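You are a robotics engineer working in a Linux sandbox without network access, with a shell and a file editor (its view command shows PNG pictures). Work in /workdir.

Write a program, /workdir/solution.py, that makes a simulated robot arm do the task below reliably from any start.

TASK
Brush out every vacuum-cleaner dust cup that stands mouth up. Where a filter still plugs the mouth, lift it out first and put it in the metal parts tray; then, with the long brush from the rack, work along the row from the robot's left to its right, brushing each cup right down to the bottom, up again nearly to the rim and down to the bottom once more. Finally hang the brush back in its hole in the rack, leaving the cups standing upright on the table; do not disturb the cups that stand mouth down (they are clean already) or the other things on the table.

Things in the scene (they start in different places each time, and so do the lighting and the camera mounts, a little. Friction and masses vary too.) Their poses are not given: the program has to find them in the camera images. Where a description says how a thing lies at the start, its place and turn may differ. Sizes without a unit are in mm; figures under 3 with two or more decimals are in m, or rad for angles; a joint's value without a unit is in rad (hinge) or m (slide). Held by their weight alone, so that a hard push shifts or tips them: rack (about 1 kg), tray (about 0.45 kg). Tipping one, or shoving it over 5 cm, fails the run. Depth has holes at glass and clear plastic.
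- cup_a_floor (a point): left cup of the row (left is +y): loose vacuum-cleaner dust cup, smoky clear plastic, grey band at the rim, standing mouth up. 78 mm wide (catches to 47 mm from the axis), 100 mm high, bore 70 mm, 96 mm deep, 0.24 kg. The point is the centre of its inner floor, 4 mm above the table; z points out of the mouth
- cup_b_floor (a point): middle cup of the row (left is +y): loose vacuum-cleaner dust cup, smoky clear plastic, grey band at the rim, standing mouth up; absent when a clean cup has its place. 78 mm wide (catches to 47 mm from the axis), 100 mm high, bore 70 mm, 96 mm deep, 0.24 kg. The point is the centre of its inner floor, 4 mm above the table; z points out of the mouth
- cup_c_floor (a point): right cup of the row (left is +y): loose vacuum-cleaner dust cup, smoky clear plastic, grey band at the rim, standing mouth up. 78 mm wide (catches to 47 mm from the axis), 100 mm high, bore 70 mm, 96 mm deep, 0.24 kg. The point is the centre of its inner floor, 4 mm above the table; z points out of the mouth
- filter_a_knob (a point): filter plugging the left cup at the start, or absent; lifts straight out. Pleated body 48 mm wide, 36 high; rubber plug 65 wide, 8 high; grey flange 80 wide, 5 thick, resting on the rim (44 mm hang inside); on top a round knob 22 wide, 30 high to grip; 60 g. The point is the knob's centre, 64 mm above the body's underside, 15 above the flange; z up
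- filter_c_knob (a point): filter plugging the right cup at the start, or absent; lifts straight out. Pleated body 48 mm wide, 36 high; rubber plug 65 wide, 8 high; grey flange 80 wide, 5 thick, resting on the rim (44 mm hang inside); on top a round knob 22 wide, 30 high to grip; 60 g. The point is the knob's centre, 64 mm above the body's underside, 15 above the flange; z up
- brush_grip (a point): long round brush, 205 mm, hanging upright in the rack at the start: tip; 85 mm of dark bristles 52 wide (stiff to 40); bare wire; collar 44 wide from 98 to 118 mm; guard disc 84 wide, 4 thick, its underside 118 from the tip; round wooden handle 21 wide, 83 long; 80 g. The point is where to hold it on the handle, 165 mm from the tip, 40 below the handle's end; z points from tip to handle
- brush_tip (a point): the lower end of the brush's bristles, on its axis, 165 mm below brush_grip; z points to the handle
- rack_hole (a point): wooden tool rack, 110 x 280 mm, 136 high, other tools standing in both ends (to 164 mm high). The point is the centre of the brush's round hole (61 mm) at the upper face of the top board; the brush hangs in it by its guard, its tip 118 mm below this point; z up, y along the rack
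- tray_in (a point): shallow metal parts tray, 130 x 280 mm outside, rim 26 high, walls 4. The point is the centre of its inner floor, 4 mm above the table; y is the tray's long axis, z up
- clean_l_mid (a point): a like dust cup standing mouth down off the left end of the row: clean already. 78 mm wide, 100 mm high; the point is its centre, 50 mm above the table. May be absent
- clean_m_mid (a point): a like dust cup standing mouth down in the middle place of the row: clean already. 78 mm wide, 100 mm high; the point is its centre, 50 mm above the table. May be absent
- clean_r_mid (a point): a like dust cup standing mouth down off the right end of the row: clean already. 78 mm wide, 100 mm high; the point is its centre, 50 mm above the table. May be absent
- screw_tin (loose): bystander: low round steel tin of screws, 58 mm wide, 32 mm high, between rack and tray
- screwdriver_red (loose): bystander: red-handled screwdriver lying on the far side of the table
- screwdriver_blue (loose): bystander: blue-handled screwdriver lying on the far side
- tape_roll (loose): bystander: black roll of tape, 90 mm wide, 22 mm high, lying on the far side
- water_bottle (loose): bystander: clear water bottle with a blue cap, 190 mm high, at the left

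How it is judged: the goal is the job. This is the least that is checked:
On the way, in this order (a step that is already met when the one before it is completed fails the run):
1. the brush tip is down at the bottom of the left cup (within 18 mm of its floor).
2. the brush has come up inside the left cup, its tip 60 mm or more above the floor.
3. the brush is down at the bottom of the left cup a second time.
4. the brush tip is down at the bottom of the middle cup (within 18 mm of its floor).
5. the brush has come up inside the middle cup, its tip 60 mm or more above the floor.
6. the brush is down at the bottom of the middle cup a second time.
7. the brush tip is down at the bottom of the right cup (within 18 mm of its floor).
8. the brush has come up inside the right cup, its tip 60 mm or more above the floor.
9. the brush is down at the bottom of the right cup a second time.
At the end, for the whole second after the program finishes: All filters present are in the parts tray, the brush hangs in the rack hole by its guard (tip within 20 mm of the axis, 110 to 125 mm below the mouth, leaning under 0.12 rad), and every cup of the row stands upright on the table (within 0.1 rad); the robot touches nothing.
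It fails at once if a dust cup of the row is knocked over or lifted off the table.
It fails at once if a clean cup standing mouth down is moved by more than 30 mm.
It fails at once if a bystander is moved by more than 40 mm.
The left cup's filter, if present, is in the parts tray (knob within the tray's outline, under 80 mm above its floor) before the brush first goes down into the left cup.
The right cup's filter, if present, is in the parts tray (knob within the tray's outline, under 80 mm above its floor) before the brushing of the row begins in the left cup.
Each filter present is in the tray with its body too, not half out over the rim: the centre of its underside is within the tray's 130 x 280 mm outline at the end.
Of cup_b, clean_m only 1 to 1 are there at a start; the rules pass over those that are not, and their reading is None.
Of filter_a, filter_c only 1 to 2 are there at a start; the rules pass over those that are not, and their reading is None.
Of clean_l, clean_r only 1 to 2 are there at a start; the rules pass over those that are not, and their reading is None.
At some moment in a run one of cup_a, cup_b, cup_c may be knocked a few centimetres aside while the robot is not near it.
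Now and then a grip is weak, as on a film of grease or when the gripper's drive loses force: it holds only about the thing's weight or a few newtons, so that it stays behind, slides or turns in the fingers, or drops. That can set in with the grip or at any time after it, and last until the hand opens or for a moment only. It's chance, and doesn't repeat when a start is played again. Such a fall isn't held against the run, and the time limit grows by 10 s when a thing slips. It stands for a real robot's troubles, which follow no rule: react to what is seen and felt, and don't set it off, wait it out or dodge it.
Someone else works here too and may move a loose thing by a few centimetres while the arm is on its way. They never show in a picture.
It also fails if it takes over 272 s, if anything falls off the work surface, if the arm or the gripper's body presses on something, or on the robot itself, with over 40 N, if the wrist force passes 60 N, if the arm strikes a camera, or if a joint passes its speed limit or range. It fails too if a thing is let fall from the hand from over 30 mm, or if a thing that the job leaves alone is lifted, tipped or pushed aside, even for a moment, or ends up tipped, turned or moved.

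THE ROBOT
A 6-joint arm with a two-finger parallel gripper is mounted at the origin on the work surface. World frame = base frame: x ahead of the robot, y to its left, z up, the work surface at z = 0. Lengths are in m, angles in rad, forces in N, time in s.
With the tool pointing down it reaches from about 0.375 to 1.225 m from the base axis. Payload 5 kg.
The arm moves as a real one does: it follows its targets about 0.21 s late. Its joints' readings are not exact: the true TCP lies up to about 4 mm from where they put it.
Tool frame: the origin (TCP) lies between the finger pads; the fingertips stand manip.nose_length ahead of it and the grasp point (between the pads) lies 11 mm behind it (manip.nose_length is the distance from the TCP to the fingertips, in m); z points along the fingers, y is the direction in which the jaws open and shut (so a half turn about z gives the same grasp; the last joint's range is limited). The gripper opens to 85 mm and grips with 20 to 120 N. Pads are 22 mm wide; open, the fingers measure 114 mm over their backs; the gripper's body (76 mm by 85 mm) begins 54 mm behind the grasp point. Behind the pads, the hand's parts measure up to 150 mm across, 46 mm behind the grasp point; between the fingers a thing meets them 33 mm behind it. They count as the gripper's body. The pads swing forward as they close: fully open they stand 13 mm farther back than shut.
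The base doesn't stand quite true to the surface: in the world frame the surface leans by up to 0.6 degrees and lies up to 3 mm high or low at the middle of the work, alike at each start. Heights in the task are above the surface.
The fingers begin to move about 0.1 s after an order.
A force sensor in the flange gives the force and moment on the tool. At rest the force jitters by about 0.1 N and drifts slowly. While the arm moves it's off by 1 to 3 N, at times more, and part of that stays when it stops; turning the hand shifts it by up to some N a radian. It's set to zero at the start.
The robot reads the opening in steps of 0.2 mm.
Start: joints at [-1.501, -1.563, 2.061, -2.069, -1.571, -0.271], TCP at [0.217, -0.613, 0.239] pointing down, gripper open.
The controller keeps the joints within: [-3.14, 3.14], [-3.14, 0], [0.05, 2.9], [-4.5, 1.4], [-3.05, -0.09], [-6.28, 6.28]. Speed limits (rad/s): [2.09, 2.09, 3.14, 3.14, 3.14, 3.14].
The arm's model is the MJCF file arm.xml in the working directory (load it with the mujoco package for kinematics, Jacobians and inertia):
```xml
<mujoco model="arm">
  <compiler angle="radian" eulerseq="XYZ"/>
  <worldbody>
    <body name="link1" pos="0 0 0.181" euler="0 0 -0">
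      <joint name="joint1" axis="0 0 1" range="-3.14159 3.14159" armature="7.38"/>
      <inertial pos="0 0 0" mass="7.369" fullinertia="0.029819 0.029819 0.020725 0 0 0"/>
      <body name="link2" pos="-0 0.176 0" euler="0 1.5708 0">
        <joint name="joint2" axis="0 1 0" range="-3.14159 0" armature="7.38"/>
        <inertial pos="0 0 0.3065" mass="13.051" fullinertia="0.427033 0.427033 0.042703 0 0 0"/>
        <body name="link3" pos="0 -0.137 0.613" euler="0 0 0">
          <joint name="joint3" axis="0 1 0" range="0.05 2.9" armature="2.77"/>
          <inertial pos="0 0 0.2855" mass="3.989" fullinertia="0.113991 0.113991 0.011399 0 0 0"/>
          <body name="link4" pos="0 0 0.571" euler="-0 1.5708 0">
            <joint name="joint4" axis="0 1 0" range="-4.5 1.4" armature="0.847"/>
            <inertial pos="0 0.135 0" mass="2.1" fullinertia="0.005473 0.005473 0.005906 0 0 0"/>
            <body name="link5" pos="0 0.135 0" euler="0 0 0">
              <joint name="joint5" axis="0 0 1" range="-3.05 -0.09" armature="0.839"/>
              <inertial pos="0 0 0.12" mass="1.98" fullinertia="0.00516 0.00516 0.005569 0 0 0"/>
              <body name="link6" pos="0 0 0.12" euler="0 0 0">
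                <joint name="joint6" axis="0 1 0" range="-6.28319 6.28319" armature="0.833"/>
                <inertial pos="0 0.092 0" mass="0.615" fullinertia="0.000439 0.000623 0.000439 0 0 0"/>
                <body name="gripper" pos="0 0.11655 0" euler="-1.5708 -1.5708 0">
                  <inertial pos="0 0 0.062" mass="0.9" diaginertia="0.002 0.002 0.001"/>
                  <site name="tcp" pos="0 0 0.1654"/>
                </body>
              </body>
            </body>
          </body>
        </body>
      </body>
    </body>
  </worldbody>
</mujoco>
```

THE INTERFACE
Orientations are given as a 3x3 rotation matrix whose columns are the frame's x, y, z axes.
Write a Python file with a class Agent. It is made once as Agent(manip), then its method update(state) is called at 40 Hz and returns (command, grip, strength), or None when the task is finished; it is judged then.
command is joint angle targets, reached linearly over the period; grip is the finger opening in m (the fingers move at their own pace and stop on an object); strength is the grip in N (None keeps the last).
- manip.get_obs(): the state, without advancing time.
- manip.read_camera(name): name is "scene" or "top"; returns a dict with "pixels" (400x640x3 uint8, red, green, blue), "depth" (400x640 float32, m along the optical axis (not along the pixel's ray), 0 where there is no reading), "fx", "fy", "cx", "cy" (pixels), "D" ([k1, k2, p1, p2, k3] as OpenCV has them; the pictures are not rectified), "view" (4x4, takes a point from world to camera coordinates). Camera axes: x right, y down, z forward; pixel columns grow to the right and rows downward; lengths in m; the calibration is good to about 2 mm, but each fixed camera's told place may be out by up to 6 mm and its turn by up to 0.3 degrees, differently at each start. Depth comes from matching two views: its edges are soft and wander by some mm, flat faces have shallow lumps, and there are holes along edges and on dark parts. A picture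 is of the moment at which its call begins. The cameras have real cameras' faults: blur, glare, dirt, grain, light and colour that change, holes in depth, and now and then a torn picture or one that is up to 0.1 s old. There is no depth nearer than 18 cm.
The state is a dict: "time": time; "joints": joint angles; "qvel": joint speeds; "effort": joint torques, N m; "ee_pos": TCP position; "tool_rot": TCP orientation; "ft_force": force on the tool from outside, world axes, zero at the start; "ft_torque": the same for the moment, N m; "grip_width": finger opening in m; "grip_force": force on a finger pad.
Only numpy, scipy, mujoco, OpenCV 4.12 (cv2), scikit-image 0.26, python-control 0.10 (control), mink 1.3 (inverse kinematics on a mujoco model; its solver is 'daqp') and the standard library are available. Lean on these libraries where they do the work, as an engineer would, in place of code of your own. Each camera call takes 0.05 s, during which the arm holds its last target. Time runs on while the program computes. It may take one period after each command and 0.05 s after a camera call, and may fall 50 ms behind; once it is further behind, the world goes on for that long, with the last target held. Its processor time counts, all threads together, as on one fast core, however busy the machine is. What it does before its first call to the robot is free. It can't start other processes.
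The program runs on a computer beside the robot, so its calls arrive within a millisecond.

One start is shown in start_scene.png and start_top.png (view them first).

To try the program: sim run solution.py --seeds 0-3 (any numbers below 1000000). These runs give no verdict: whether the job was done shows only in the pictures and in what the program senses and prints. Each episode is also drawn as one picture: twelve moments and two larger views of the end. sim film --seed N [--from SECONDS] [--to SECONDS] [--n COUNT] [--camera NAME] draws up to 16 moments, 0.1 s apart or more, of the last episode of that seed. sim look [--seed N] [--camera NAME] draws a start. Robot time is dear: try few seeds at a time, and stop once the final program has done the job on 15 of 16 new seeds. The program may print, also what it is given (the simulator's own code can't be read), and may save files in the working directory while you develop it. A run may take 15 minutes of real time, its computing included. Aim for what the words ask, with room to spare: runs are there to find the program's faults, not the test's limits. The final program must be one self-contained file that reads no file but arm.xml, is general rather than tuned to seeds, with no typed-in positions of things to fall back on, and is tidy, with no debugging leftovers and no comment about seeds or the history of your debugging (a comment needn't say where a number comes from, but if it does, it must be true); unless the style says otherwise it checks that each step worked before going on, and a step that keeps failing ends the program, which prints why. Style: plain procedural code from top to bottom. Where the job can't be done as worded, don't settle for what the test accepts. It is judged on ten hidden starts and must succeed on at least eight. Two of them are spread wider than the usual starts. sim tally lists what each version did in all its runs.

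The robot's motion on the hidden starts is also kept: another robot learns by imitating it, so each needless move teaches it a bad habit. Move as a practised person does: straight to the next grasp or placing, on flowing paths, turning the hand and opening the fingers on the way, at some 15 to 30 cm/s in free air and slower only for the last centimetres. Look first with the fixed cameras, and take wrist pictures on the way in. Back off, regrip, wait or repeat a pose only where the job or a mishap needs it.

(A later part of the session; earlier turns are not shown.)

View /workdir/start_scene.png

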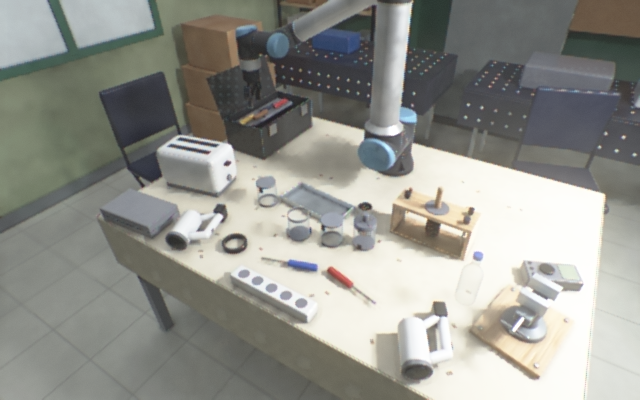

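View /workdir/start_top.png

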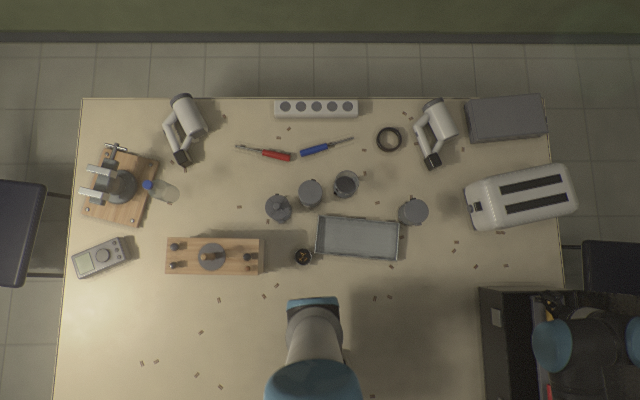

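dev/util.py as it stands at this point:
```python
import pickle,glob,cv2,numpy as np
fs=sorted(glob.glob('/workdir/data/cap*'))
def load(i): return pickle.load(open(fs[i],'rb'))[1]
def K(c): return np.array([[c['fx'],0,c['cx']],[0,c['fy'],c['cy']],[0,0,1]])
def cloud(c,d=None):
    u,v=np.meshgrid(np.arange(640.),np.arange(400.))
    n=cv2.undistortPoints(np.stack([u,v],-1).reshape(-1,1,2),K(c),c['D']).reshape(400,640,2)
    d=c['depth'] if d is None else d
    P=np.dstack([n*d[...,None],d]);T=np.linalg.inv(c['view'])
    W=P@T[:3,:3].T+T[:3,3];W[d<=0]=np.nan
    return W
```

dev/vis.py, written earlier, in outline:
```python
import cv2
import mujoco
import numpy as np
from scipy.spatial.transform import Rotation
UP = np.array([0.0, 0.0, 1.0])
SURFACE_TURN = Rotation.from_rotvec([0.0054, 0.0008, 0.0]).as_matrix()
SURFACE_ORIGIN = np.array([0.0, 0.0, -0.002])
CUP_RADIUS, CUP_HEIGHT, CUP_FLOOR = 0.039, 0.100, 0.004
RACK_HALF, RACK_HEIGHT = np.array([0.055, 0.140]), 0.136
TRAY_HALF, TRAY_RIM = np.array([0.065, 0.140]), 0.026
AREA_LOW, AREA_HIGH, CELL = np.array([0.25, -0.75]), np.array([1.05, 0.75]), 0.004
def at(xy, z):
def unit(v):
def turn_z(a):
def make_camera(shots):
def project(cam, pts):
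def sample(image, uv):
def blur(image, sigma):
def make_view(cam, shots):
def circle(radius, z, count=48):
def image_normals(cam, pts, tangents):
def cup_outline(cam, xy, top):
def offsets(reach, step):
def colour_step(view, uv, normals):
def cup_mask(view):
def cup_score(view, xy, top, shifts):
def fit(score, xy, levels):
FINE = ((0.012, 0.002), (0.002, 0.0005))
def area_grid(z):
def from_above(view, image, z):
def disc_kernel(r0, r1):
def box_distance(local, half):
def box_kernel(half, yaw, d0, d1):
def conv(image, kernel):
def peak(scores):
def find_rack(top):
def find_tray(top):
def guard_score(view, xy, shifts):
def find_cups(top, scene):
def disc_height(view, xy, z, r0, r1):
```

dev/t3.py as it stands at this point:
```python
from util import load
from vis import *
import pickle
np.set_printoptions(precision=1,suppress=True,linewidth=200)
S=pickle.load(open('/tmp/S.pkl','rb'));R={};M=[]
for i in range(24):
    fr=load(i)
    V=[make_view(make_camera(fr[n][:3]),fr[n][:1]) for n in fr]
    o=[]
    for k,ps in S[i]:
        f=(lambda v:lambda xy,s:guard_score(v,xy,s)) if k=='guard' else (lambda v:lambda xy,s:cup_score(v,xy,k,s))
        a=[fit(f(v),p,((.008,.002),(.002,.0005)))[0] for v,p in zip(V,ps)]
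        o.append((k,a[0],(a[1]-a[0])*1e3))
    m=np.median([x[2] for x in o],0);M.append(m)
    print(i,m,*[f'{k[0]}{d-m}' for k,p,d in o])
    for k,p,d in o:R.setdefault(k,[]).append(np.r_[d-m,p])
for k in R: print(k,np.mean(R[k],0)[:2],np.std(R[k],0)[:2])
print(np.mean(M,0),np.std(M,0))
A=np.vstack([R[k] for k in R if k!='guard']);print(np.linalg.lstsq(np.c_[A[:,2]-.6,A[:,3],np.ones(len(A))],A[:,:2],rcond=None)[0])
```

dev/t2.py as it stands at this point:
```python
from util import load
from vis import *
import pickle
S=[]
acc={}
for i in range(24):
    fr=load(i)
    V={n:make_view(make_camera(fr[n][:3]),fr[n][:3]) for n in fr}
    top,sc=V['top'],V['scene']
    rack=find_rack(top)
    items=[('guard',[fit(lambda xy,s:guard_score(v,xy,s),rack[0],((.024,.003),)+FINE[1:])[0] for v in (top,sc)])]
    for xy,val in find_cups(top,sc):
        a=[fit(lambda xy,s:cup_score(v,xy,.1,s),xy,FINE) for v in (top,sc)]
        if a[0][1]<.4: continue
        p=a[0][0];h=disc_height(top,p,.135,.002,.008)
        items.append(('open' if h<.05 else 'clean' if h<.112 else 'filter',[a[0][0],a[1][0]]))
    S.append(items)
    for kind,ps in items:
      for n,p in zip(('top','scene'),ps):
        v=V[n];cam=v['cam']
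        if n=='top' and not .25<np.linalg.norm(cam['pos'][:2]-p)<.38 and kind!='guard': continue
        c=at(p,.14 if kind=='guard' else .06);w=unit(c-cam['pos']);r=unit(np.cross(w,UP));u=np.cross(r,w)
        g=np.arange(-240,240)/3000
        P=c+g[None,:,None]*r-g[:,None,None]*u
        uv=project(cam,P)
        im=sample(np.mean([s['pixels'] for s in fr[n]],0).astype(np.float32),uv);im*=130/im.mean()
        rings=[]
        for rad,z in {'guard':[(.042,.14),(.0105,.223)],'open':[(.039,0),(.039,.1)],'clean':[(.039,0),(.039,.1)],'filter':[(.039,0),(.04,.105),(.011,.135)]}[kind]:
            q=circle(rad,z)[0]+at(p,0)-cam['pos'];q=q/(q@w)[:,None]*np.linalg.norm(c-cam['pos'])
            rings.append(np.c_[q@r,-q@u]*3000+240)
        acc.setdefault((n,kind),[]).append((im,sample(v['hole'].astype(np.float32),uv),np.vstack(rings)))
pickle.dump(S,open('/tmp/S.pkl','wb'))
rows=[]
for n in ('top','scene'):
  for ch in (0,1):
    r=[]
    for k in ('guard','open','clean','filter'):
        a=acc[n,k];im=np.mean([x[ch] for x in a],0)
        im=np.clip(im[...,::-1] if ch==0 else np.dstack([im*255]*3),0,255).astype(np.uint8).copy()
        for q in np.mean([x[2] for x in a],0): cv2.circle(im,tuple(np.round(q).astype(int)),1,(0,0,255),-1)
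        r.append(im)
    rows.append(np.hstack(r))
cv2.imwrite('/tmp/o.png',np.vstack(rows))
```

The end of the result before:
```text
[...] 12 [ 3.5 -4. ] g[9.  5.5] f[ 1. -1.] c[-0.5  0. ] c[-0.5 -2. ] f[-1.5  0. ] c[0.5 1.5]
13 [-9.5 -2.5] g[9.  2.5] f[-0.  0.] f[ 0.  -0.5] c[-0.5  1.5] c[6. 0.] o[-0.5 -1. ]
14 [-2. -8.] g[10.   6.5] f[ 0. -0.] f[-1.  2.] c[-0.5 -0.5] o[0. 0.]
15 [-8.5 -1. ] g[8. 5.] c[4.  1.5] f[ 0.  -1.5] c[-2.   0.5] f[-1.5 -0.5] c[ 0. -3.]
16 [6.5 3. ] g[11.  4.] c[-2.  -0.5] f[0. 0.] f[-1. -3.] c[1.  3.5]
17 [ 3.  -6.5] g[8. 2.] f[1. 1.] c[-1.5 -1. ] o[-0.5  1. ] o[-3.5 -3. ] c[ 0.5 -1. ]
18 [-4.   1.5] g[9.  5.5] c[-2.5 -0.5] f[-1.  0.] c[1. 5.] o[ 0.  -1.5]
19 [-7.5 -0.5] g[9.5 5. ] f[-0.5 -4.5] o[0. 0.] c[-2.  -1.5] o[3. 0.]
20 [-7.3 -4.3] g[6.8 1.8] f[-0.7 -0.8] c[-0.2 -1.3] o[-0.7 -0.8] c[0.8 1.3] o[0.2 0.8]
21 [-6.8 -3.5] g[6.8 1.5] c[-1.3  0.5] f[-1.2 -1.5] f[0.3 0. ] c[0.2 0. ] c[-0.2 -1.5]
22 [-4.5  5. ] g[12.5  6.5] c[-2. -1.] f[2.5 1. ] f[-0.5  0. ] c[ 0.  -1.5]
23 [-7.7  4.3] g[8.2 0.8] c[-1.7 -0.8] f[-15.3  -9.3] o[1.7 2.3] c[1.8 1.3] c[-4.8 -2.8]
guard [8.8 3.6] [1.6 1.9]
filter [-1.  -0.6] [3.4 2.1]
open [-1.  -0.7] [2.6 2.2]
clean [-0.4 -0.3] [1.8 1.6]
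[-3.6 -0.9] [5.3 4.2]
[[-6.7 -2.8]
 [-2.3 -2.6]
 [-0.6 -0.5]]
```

```bash
cd /workdir/dev; cat > t4.py <<'E'
from util import load
from vis import *
import pickle, matplotlib.pyplot as plt
S=pickle.load(open('/tmp/S.pkl','rb'));acc={}
for i in range(24):
    fr=load(i)
    V=[make_view(make_camera(fr[n][:3]),fr[n][:1]) for n in fr]
    for k,ps in S[i]:
      for j,n in enumerate(fr):
        v=V[j];cam=v['cam'];p=ps[j]
        d=unit(cam['pos'][:2]-p); off=(ps[0]-p)@d
        if j==0 and k!='guard' and np.linalg.norm(cam['pos'][:2]-p)<.25: continue
        im=np.mean([s['pixels'] for s in fr[n]],0).astype(np.float32)
        s=np.arange(-20,20.1,.5)/1e3
        for name,r,z in ((('far',-.042,.14),('near',.042,.136)) if k=='guard' else (('far',-.04,.105 if k=='filter' else .1),('near',.039,0))):
            lat=np.array([-d[1],d[0]]);a=np.array([-.5,.5] if k=='guard' else [-.2,0,.2])
            P=np.array([[at(p+d*(r*np.cos(b)+t)+lat*r*np.sin(b),z) for t in s] for b in a])
            uv=project(cam,P);c=sample(im,uv).mean(0)
            acc.setdefault((n,k,name),[]).append((c/c.mean(),sample(v['hole'].astype(np.float32),uv).mean(0),off))
f,ax=plt.subplots(4,4,figsize=(18,13))
for a,key in zip(ax.ravel(),sorted(acc)):
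    c=np.mean([x[0] for x in acc[key]],0);h=np.mean([x[1] for x in acc[key]],0);off=np.mean([x[2] for x in acc[key]])
    for ch,col in enumerate('rgb'):a.plot((s-off)*1e3,c[:,ch],col)
    a.plot((s-off)*1e3,h*.4+.8,'k');a.set_title(str(key)+f' off {off*1e3:.1f}');a.grid()
plt.tight_layout();plt.savefig('/tmp/o.png')
E
python t4.py
```

View /tmp/o.png

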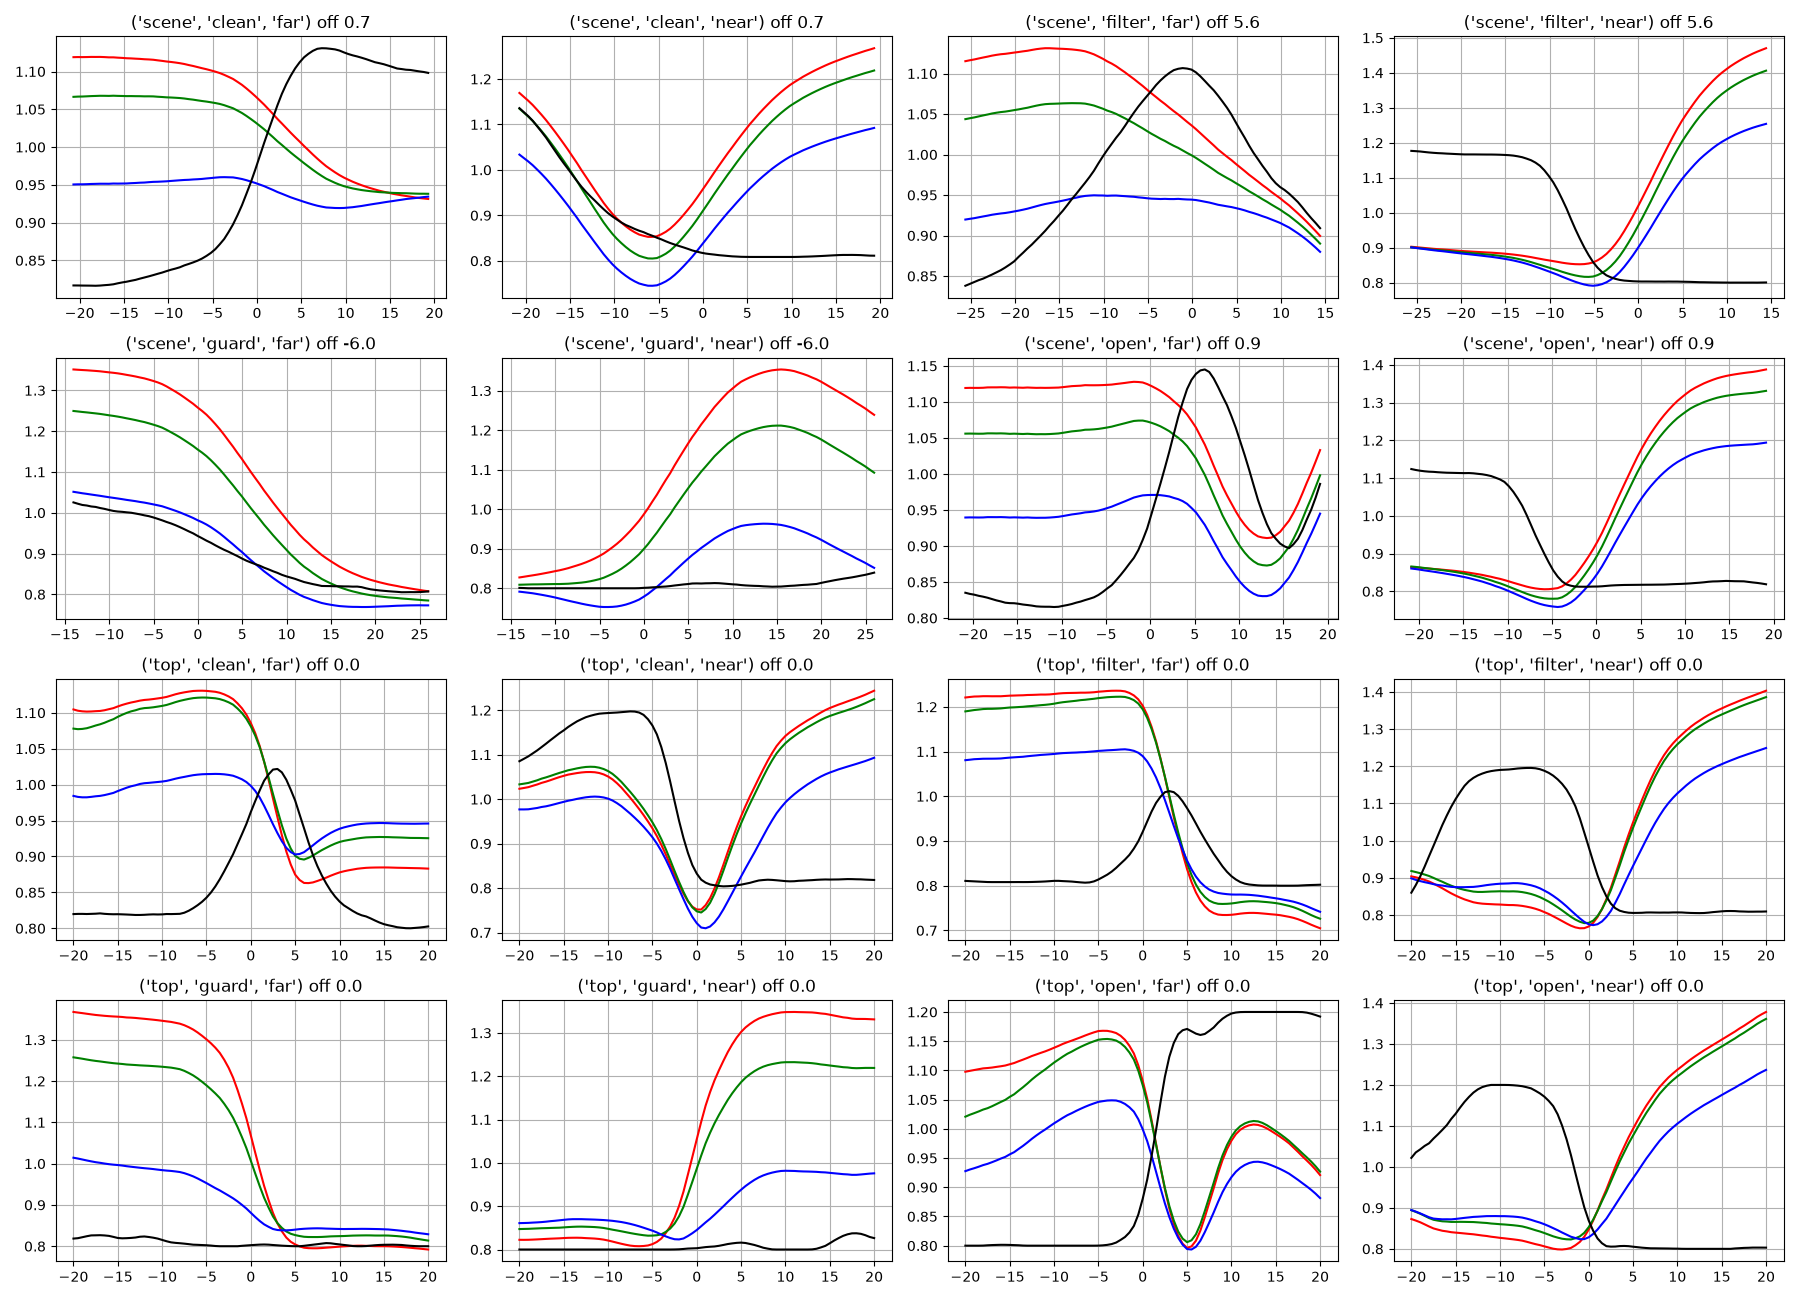

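```bash
cd /workdir/dev; cat > base.py <<'E'
import mink
from types import SimpleNamespace
PERIOD=0.025
SMOOTH = np.convolve(np.ones(12), np.ones(4)) / 48

def pointing_down(yaw):
    return turn_z(yaw) @ np.diag([1.0, -1.0, -1.0])

def read_state(bot, state):
    bot.state = state
    bot.pos = SURFACE_TURN.T @ (state["ee_pos"] - SURFACE_ORIGIN)
    bot.rot = SURFACE_TURN.T @ state["tool_rot"]
    bot.forces = (bot.forces + [state["ft_force"]])[-3:]
    bot.force = np.mean(bot.forces, axis=0)

def halt(bot):
    bot.route, bot.lead = [], (bot.pos.copy(), bot.rot.copy())
    bot.trail = [np.c_[bot.rot, bot.pos]] * len(SMOOTH)

def advance(bot):
    pos, rot = bot.lead
    left = PERIOD
    while bot.route and left > 0:
        goal, goal_rot, speed = bot.route[0]
        turn = Rotation.from_matrix(goal_rot @ rot.T).as_rotvec()
        need = max(np.linalg.norm(goal - pos) / speed, np.linalg.norm(turn) / 1.2)
        if need <= left:
            pos, rot = goal, goal_rot
            bot.route = bot.route[1:]
        else:
            pos, rot = pos + (goal - pos) * left / need, Rotation.from_rotvec(turn * left / need).as_matrix() @ rot
        left -= need
    bot.lead = (pos, rot)
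    bot.trail = bot.trail[1:] + [np.c_[rot, pos]]

def tick(bot):
    for _ in range(int(np.clip(round((bot.state["time"] - bot.clock) / PERIOD), 1, 3))):
        advance(bot)
    bot.clock = bot.state["time"]
    pose = np.tensordot(SMOOTH, bot.trail, 1)
    rot = Rotation.from_matrix(SURFACE_TURN @ pose[:, :3]).as_matrix()
    bot.task.set_target(mink.SE3.from_rotation_and_translation(mink.SO3.from_matrix(rot), SURFACE_TURN @ pose[:, 3] + SURFACE_ORIGIN))
    for _ in range(2):
        bot.arm.integrate_inplace(mink.solve_ik(bot.arm, [bot.task], 1.0, "daqp", damping=1e-6), 1.0)
    read_state(bot, (yield bot.arm.q.copy(), bot.opening, bot.strength))

def wait(bot, seconds):
    end = bot.state["time"] + seconds
    while bot.state["time"] < end:
        yield from tick(bot)

def snap(bot):
    for n in ('top','scene'):
        bot.manip.read_camera(n)
        yield from tick(bot)

def go(bot, route, settle=True):
    bot.route=route
    while bot.route: yield from tick(bot)
    if settle:
        t=bot.state['time']
        while np.linalg.norm(bot.pos-bot.lead[0])>.001 and bot.state['time']<t+1.2: yield from tick(bot)

def touch(bot,goal,R,v=.02):
    f0=bot.force[2];bot.route=[(goal,R,v)]
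    while bot.pos[2]>goal[2]+.001:
        yield from tick(bot)
        if bot.force[2]-f0>2.5:
            print('touch',bot.state['time'],bot.pos,bot.force[2]-f0);halt(bot);return
    print('no touch',bot.pos)

def job(bot):
    fr={n:[bot.manip.read_camera(n) for _ in range(3)] for n in ('top','scene')}
    top,sc=[make_view(make_camera(fr[n]),fr[n]) for n in fr]
    rack=find_rack(top);tray=find_tray(top)
    guard=fit(lambda xy,s:guard_score(top,xy,s),rack[0],((.024,.003),)+FINE[1:])[0]
    cups=[]
    for xy,val in find_cups(top,sc):
        p,s=fit(lambda xy,s:cup_score(top,xy,'open',s,True),xy,FINE[:1])
        if s<.4: continue
        h=disc_height(top,p,.135,.002,.008);k='open' if h<.05 else 'clean' if h<.112 else 'filter'
        cups.append((k,fit(lambda xy,s:cup_score(top,xy,k,s),p,FINE)[0]))
    cups.sort(key=lambda c:-c[1][1]);print(cups,guard,tray)
    yield from tick(bot)
    R=pointing_down(.62);bot.opening=.055
    for k,p in cups:
        if k!='filter':continue
        yield from go(bot,[(at(bot.lead[0],.27),bot.lead[1],.25),(at(p,.27),R,.28),(at(p,.17),R,.2)])
        yield from snap(bot)
        yield from go(bot,[(at(p,.117),R,.1)])
        yield from snap(bot)
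        bot.opening=0;yield from wait(bot,.8);print('grip',bot.state['time'],bot.state['grip_width'],bot.state['grip_force'],bot.force)
        yield from snap(bot)
        yield from go(bot,[(at(p,.18),R,.1),(at(p,.31),R,.25)])
        yield from snap(bot)
        q=tray[0]+turn_z(tray[2])[:2,1]*(.055 if p[1]>0 else -.055)
        yield from go(bot,[(at(q,.31),R,.28),(at(q,.075),R,.2)])
        yield from snap(bot)
        yield from touch(bot,at(q,.055),R)
        bot.opening=.055;yield from wait(bot,.5)
    p=guard
    yield from go(bot,[(at(bot.lead[0],.27),R,.25),(at(p,.27),R,.28)])
    yield from snap(bot)
    yield from go(bot,[(at(p,.184),R,.1)])
    yield from snap(bot)
    bot.opening=0;yield from wait(bot,.8);print('grip',bot.state['time'],bot.state['grip_width'],bot.state['grip_force'],bot.force)
    yield from snap(bot)
    yield from go(bot,[(at(p,.36),R,.15)])
    yield from snap(bot)
    for k,c in cups:
        if k=='clean':continue
        yield from go(bot,[(at(bot.lead[0],.36),R,.2),(at(c,.36),R,.25),(at(c,.30),R,.2)])
        yield from snap(bot)
        yield from go(bot,[(at(c,.182),R,.1)])
        yield from touch(bot,at(c,.16),R)
        yield from snap(bot)
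        yield from go(bot,[(at(c,.25),R,.15)])
        yield from go(bot,[(at(c,.175),R,.15)])
    yield from go(bot,[(at(bot.lead[0],.36),R,.2),(at(p,.36),R,.25),(at(p,.33),R,.25)])
    yield from snap(bot)
    yield from go(bot,[(at(p,.195),R,.1)])
    yield from touch(bot,at(p,.175),R)
    bot.opening=.055;yield from wait(bot,.5)
    yield from go(bot,[(at(p,.28),R,.2)])
    yield from snap(bot)

class Agent:
    def __init__(self, manip):
        model = mujoco.MjModel.from_xml_path("arm.xml")
        self.bot = SimpleNamespace(manip=manip, arm=mink.Configuration(model), forces=[], opening=0.085, strength=40.0,
                                   task=mink.FrameTask("tcp", "site", position_cost=1.0, orientation_cost=0.3))
        self.steps = None
    def update(self, state):
        try:
            if self.steps is None:
                bot=self.bot;read_state(bot,state);halt(bot);bot.clock=state['time'];bot.arm.update(state['joints'])
                self.steps = job(bot)
                return next(self.steps)
            return self.steps.send(state)
        except StopIteration:
            return None
E
cat > logger.py <<'E'

import os as _os, time as _time, pickle as _pk
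_Inner = Agent
class _M:
    def __init__(s, m, f): s.m, s.f, s.nose_length = m, f, m.nose_length
    def get_obs(s): return s.m.get_obs()
    def read_camera(s, n):
        st = s.m.get_obs(); c = s.m.read_camera(n)
        _pk.dump(('cam', n, st, c), s.f); return c
class Agent:
    def __init__(s, manip):
        _os.makedirs('logs', exist_ok=True)
        name = f'logs/{_time.time():.3f}_{np.random.default_rng().integers(1000)}.pkl'; print('LOG', name)
        s.f = open(name, 'wb', buffering=0); s.a = _Inner(_M(manip, s.f))
    def update(s, st):
        out = s.a.update(st); _pk.dump(('st', st, out), s.f); return out
E
cat >> util.py <<'E'
def readlog(f):
    S=[];C=[]
    with open(f if f[0]=='/' else '/workdir/'+f,'rb') as h:
        while True:
            try: r=pickle.load(h)
            except Exception: break
            (S if r[0]=='st' else C).append(r[1:])
    return S,C
E
cd ..; cat dev/vis.py dev/base.py dev/logger.py > dev/b0.py; time sim run dev/b0.py --seeds 0-2
```

```text
seed 0: stopped at 47.59 s: the program stopped with an error, or used up its computing time (47.59 s, 0.72 s of it while the program computed)
  peaks (forces smoothed over 0.04 s; joint_speed as a share of its limit): {'wrist_N': 38.61, 'joint_speed': 0.32}
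  printed:
    Traceback (most recent call last):
      File "/workdir/dev/b0.py", line 398, in update
        out = s.a.update(st); _pk.dump(('st', st, out), s.f); return out
      File "/workdir/dev/b0.py", line 380, in update
        return self.steps.send(state)
               ~~~~~~~~~~~~~~~^^^^^^^
      File "/workdir/dev/b0.py", line 361, in job
        yield from snap(bot)
      File "/workdir/dev/b0.py", line 295, in snap
        bot.manip.read_camera(n)
        ~~~~~~~~~~~~~~~~~~~~~^^^
      File "/workdir/dev/b0.py", line 391, in read_camera
        _pk.dump(('cam', n, st, c), s.f); return c
        ~~~~~~~~^^^^^^^^^^^^^^^^^^^^^^^^
    OSError: [Errno 27] File too large
    LOG logs/1799214281.854_257.pkl
    [('open', array([0.7035, 0.1295])), ('open', array([0.5435, 0.024 ])), ('filter', array([ 0.644 , -0.2085])), ('clean', array([ 0.59 , -0.391]))] [0.411  0.2975] (array([ 0.446, -0.198]), np.float32(1.1963569), np.float64(0.05235987755983218))
    grip 6.4667 0.02068 39.17751610279083 [-7.41363515 -6.41966183  1.85075158]
    touch 11.9667 [ 0.44885648 -0.25288349  0.06499014] 3.243235297321138
    grip 18.4417 0.019975 39.00306165218353 [-7.46477753 -7.04080194  2.0482152 ]
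    touch 25.4917 [0.70351092 0.1295055  0.17004242] 4.588589338549012
    touch 33.2917 [0.54350825 0.02397368 0.17002818] 5.625581835962593
    touch 41.2917 [ 0.64410107 -0.20859028  0.17017833] 5.100037869922677
seed 1: stopped at 39.17 s: the program stopped with an error, or used up its computing time (39.17 s, 0.72 s of it while the program computed)
  peaks (forces smoothed over 0.04 s; joint_speed as a share of its limit): {'wrist_N': 35.63, 'joint_speed': 0.33}
  printed:
    Traceback (most recent call last):
      File "/workdir/dev/b0.py", line 398, in update
        out = s.a.update(st); _pk.dump(('st', st, out), s.f); return out
      File "/workdir/dev/b0.py", line 380, in update
        return self.steps.send(state)
               ~~~~~~~~~~~~~~~^^^^^^^
      File "/workdir/dev/b0.py", line 357, in job
        yield from snap(bot)
      File "/workdir/dev/b0.py", line 295, in snap
        bot.manip.read_camera(n)
        ~~~~~~~~~~~~~~~~~~~~~^^^
      File "/workdir/dev/b0.py", line 391, in read_camera
        _pk.dump(('cam', n, st, c), s.f); return c
        ~~~~~~~~^^^^^^^^^^^^^^^^^^^^^^^^
    OSError: [Errno 27] File too large
    LOG logs/1799214281.957_498.pkl
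    [('clean', array([0.7025, 0.338 ])), ('filter', array([0.691 , 0.0945])), ('clean', array([0.59  , 0.0415])), ('filter', array([ 0.5265, -0.133 ]))] [ 0.3915 -0.1605] (array([0.542, 0.302]), np.float32(1.4060407), np.float64(2.220446049250313e-15))
    grip 7.4167 0.02068 39.00977075099945 [0.18702542 6.35969207 1.93395522]
    touch 13.2917 [0.54216288 0.35701148 0.0646422 ] 5.738887036578968
    grip 19.6417 0.02068 39.04693365097046 [0.27967796 5.73607983 2.60482441]
    touch 25.8167 [0.54219764 0.24701018 0.06467693] 7.215200731337632
    grip 31.8417 0.019975 39.06787991523743 [0.31479718 6.33279661 2.87662933]
    touch 39.1167 [0.69094221 0.09450664 0.16995143] 4.427878589634615
seed 2: stopped at 39.03 s: the program stopped with an error, or used up its computing time (39.03 s, 0.75 s of it while the program computed)
  peaks (forces smoothed over 0.04 s; joint_speed as a share of its limit): {'wrist_N': 39.31, 'joint_speed': 0.34}; upsets: ['tray was moved 19 mm at 12.9 s']
  printed:
    Traceback (most recent call last):
      File "/workdir/dev/b0.py", line 398, in update
        out = s.a.update(st); _pk.dump(('st', st, out), s.f); return out
      File "/workdir/dev/b0.py", line 380, in update
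        return self.steps.send(state)
               ~~~~~~~~~~~~~~~^^^^^^^
      File "/workdir/dev/b0.py", line 357, in job
        yield from snap(bot)
      File "/workdir/dev/b0.py", line 295, in snap
        bot.manip.read_camera(n)
        ~~~~~~~~~~~~~~~~~~~~~^^^
      File "/workdir/dev/b0.py", line 391, in read_camera
        _pk.dump(('cam', n, st, c), s.f); return c
        ~~~~~~~~^^^^^^^^^^^^^^^^^^^^^^^^
    OSError: [Errno 27] File too large
    LOG logs/1799214281.837_246.pkl
    [('clean', array([0.5685, 0.415 ])), ('filter', array([0.6475, 0.2895])), ('clean', array([0.668 , 0.0445])), ('filter', array([ 0.61  , -0.0805]))] [0.4955 0.191 ] (array([ 0.358, -0.238]), np.float32(1.3369981), np.float64(-0.1047197551196577))
    grip 7.975 0.02068 39.209001660346985 [-1.1088328   1.9578103   1.99537535]
    touch 14.725 [ 0.36373612 -0.18332298  0.06502363] 7.727996341040184
    grip 20.3 0.02068 39.18775141239166 [-0.5749249   1.76908224  1.31400603]
    touch 26.275 [ 0.35223179 -0.2926775   0.06499756] 7.204761564994587
    grip 32.55 0.019975 38.973063826560974 [-1.1029639   2.20072477  2.39154235]
    touch 38.975 [0.64748417 0.28948255 0.17001127] 4.967564805301951
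seed 0 drawn, picture: /workdir/pics/film_27_0.png
seed 1 drawn, picture: /workdir/pics/film_27_1.png
seed 2 drawn, picture: /workdir/pics/film_27_2.png
3 run

real	0m55.763s
user	0m0.030s
sys	0m0.004s
```

```bash
cd /workdir/dev; cat > plot.py <<'E'
from util import *
import sys, matplotlib.pyplot as plt, mujoco
m=mujoco.MjModel.from_xml_path('/workdir/arm.xml');d=mujoco.MjData(m)
def fk(q): d.qpos[:]=q;mujoco.mj_kinematics(m,d);return d.site_xpos[0].copy()
S,C=readlog(sys.argv[1]);t0,t1=(float(a) for a in sys.argv[2:4]) if len(sys.argv)>2 else (0,999)
S=[s for s in S if s[1] is not None and t0<s[0]['time']<t1]
g=lambda k:np.array([s[0][k] for s in S]);t=g('time');cmd=np.array([fk(s[1][0]) for s in S])
f,ax=plt.subplots(6,1,figsize=(19,15),sharex=True)
ax[0].plot(t,g('ee_pos')[:,2],t,cmd[:,2]);ax[1].plot(t[1:],np.linalg.norm(np.diff(g('ee_pos'),axis=0),axis=1)/np.diff(t))
ax[2].plot(t,g('ft_force')[:,:2]);ax[3].plot(t,g('ft_force')[:,2]);ax[3].set_ylim(-4,8);ax[4].plot(t,g('ft_torque'));ax[5].plot(t,g('grip_width')*1e3,t,g('grip_force'))
for c in C:
    if t0<c[1]['time']<t1: ax[1].axvline(c[1]['time'],c='r' if c[0]=='top' else 'g',lw=.5)
for a in ax:a.grid()
plt.tight_layout();plt.savefig('/tmp/p.png')
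E
python plot.py logs/1799214281.854_257.pkl
```

View /tmp/p.png

View /workdir/pics/film_27_0.png

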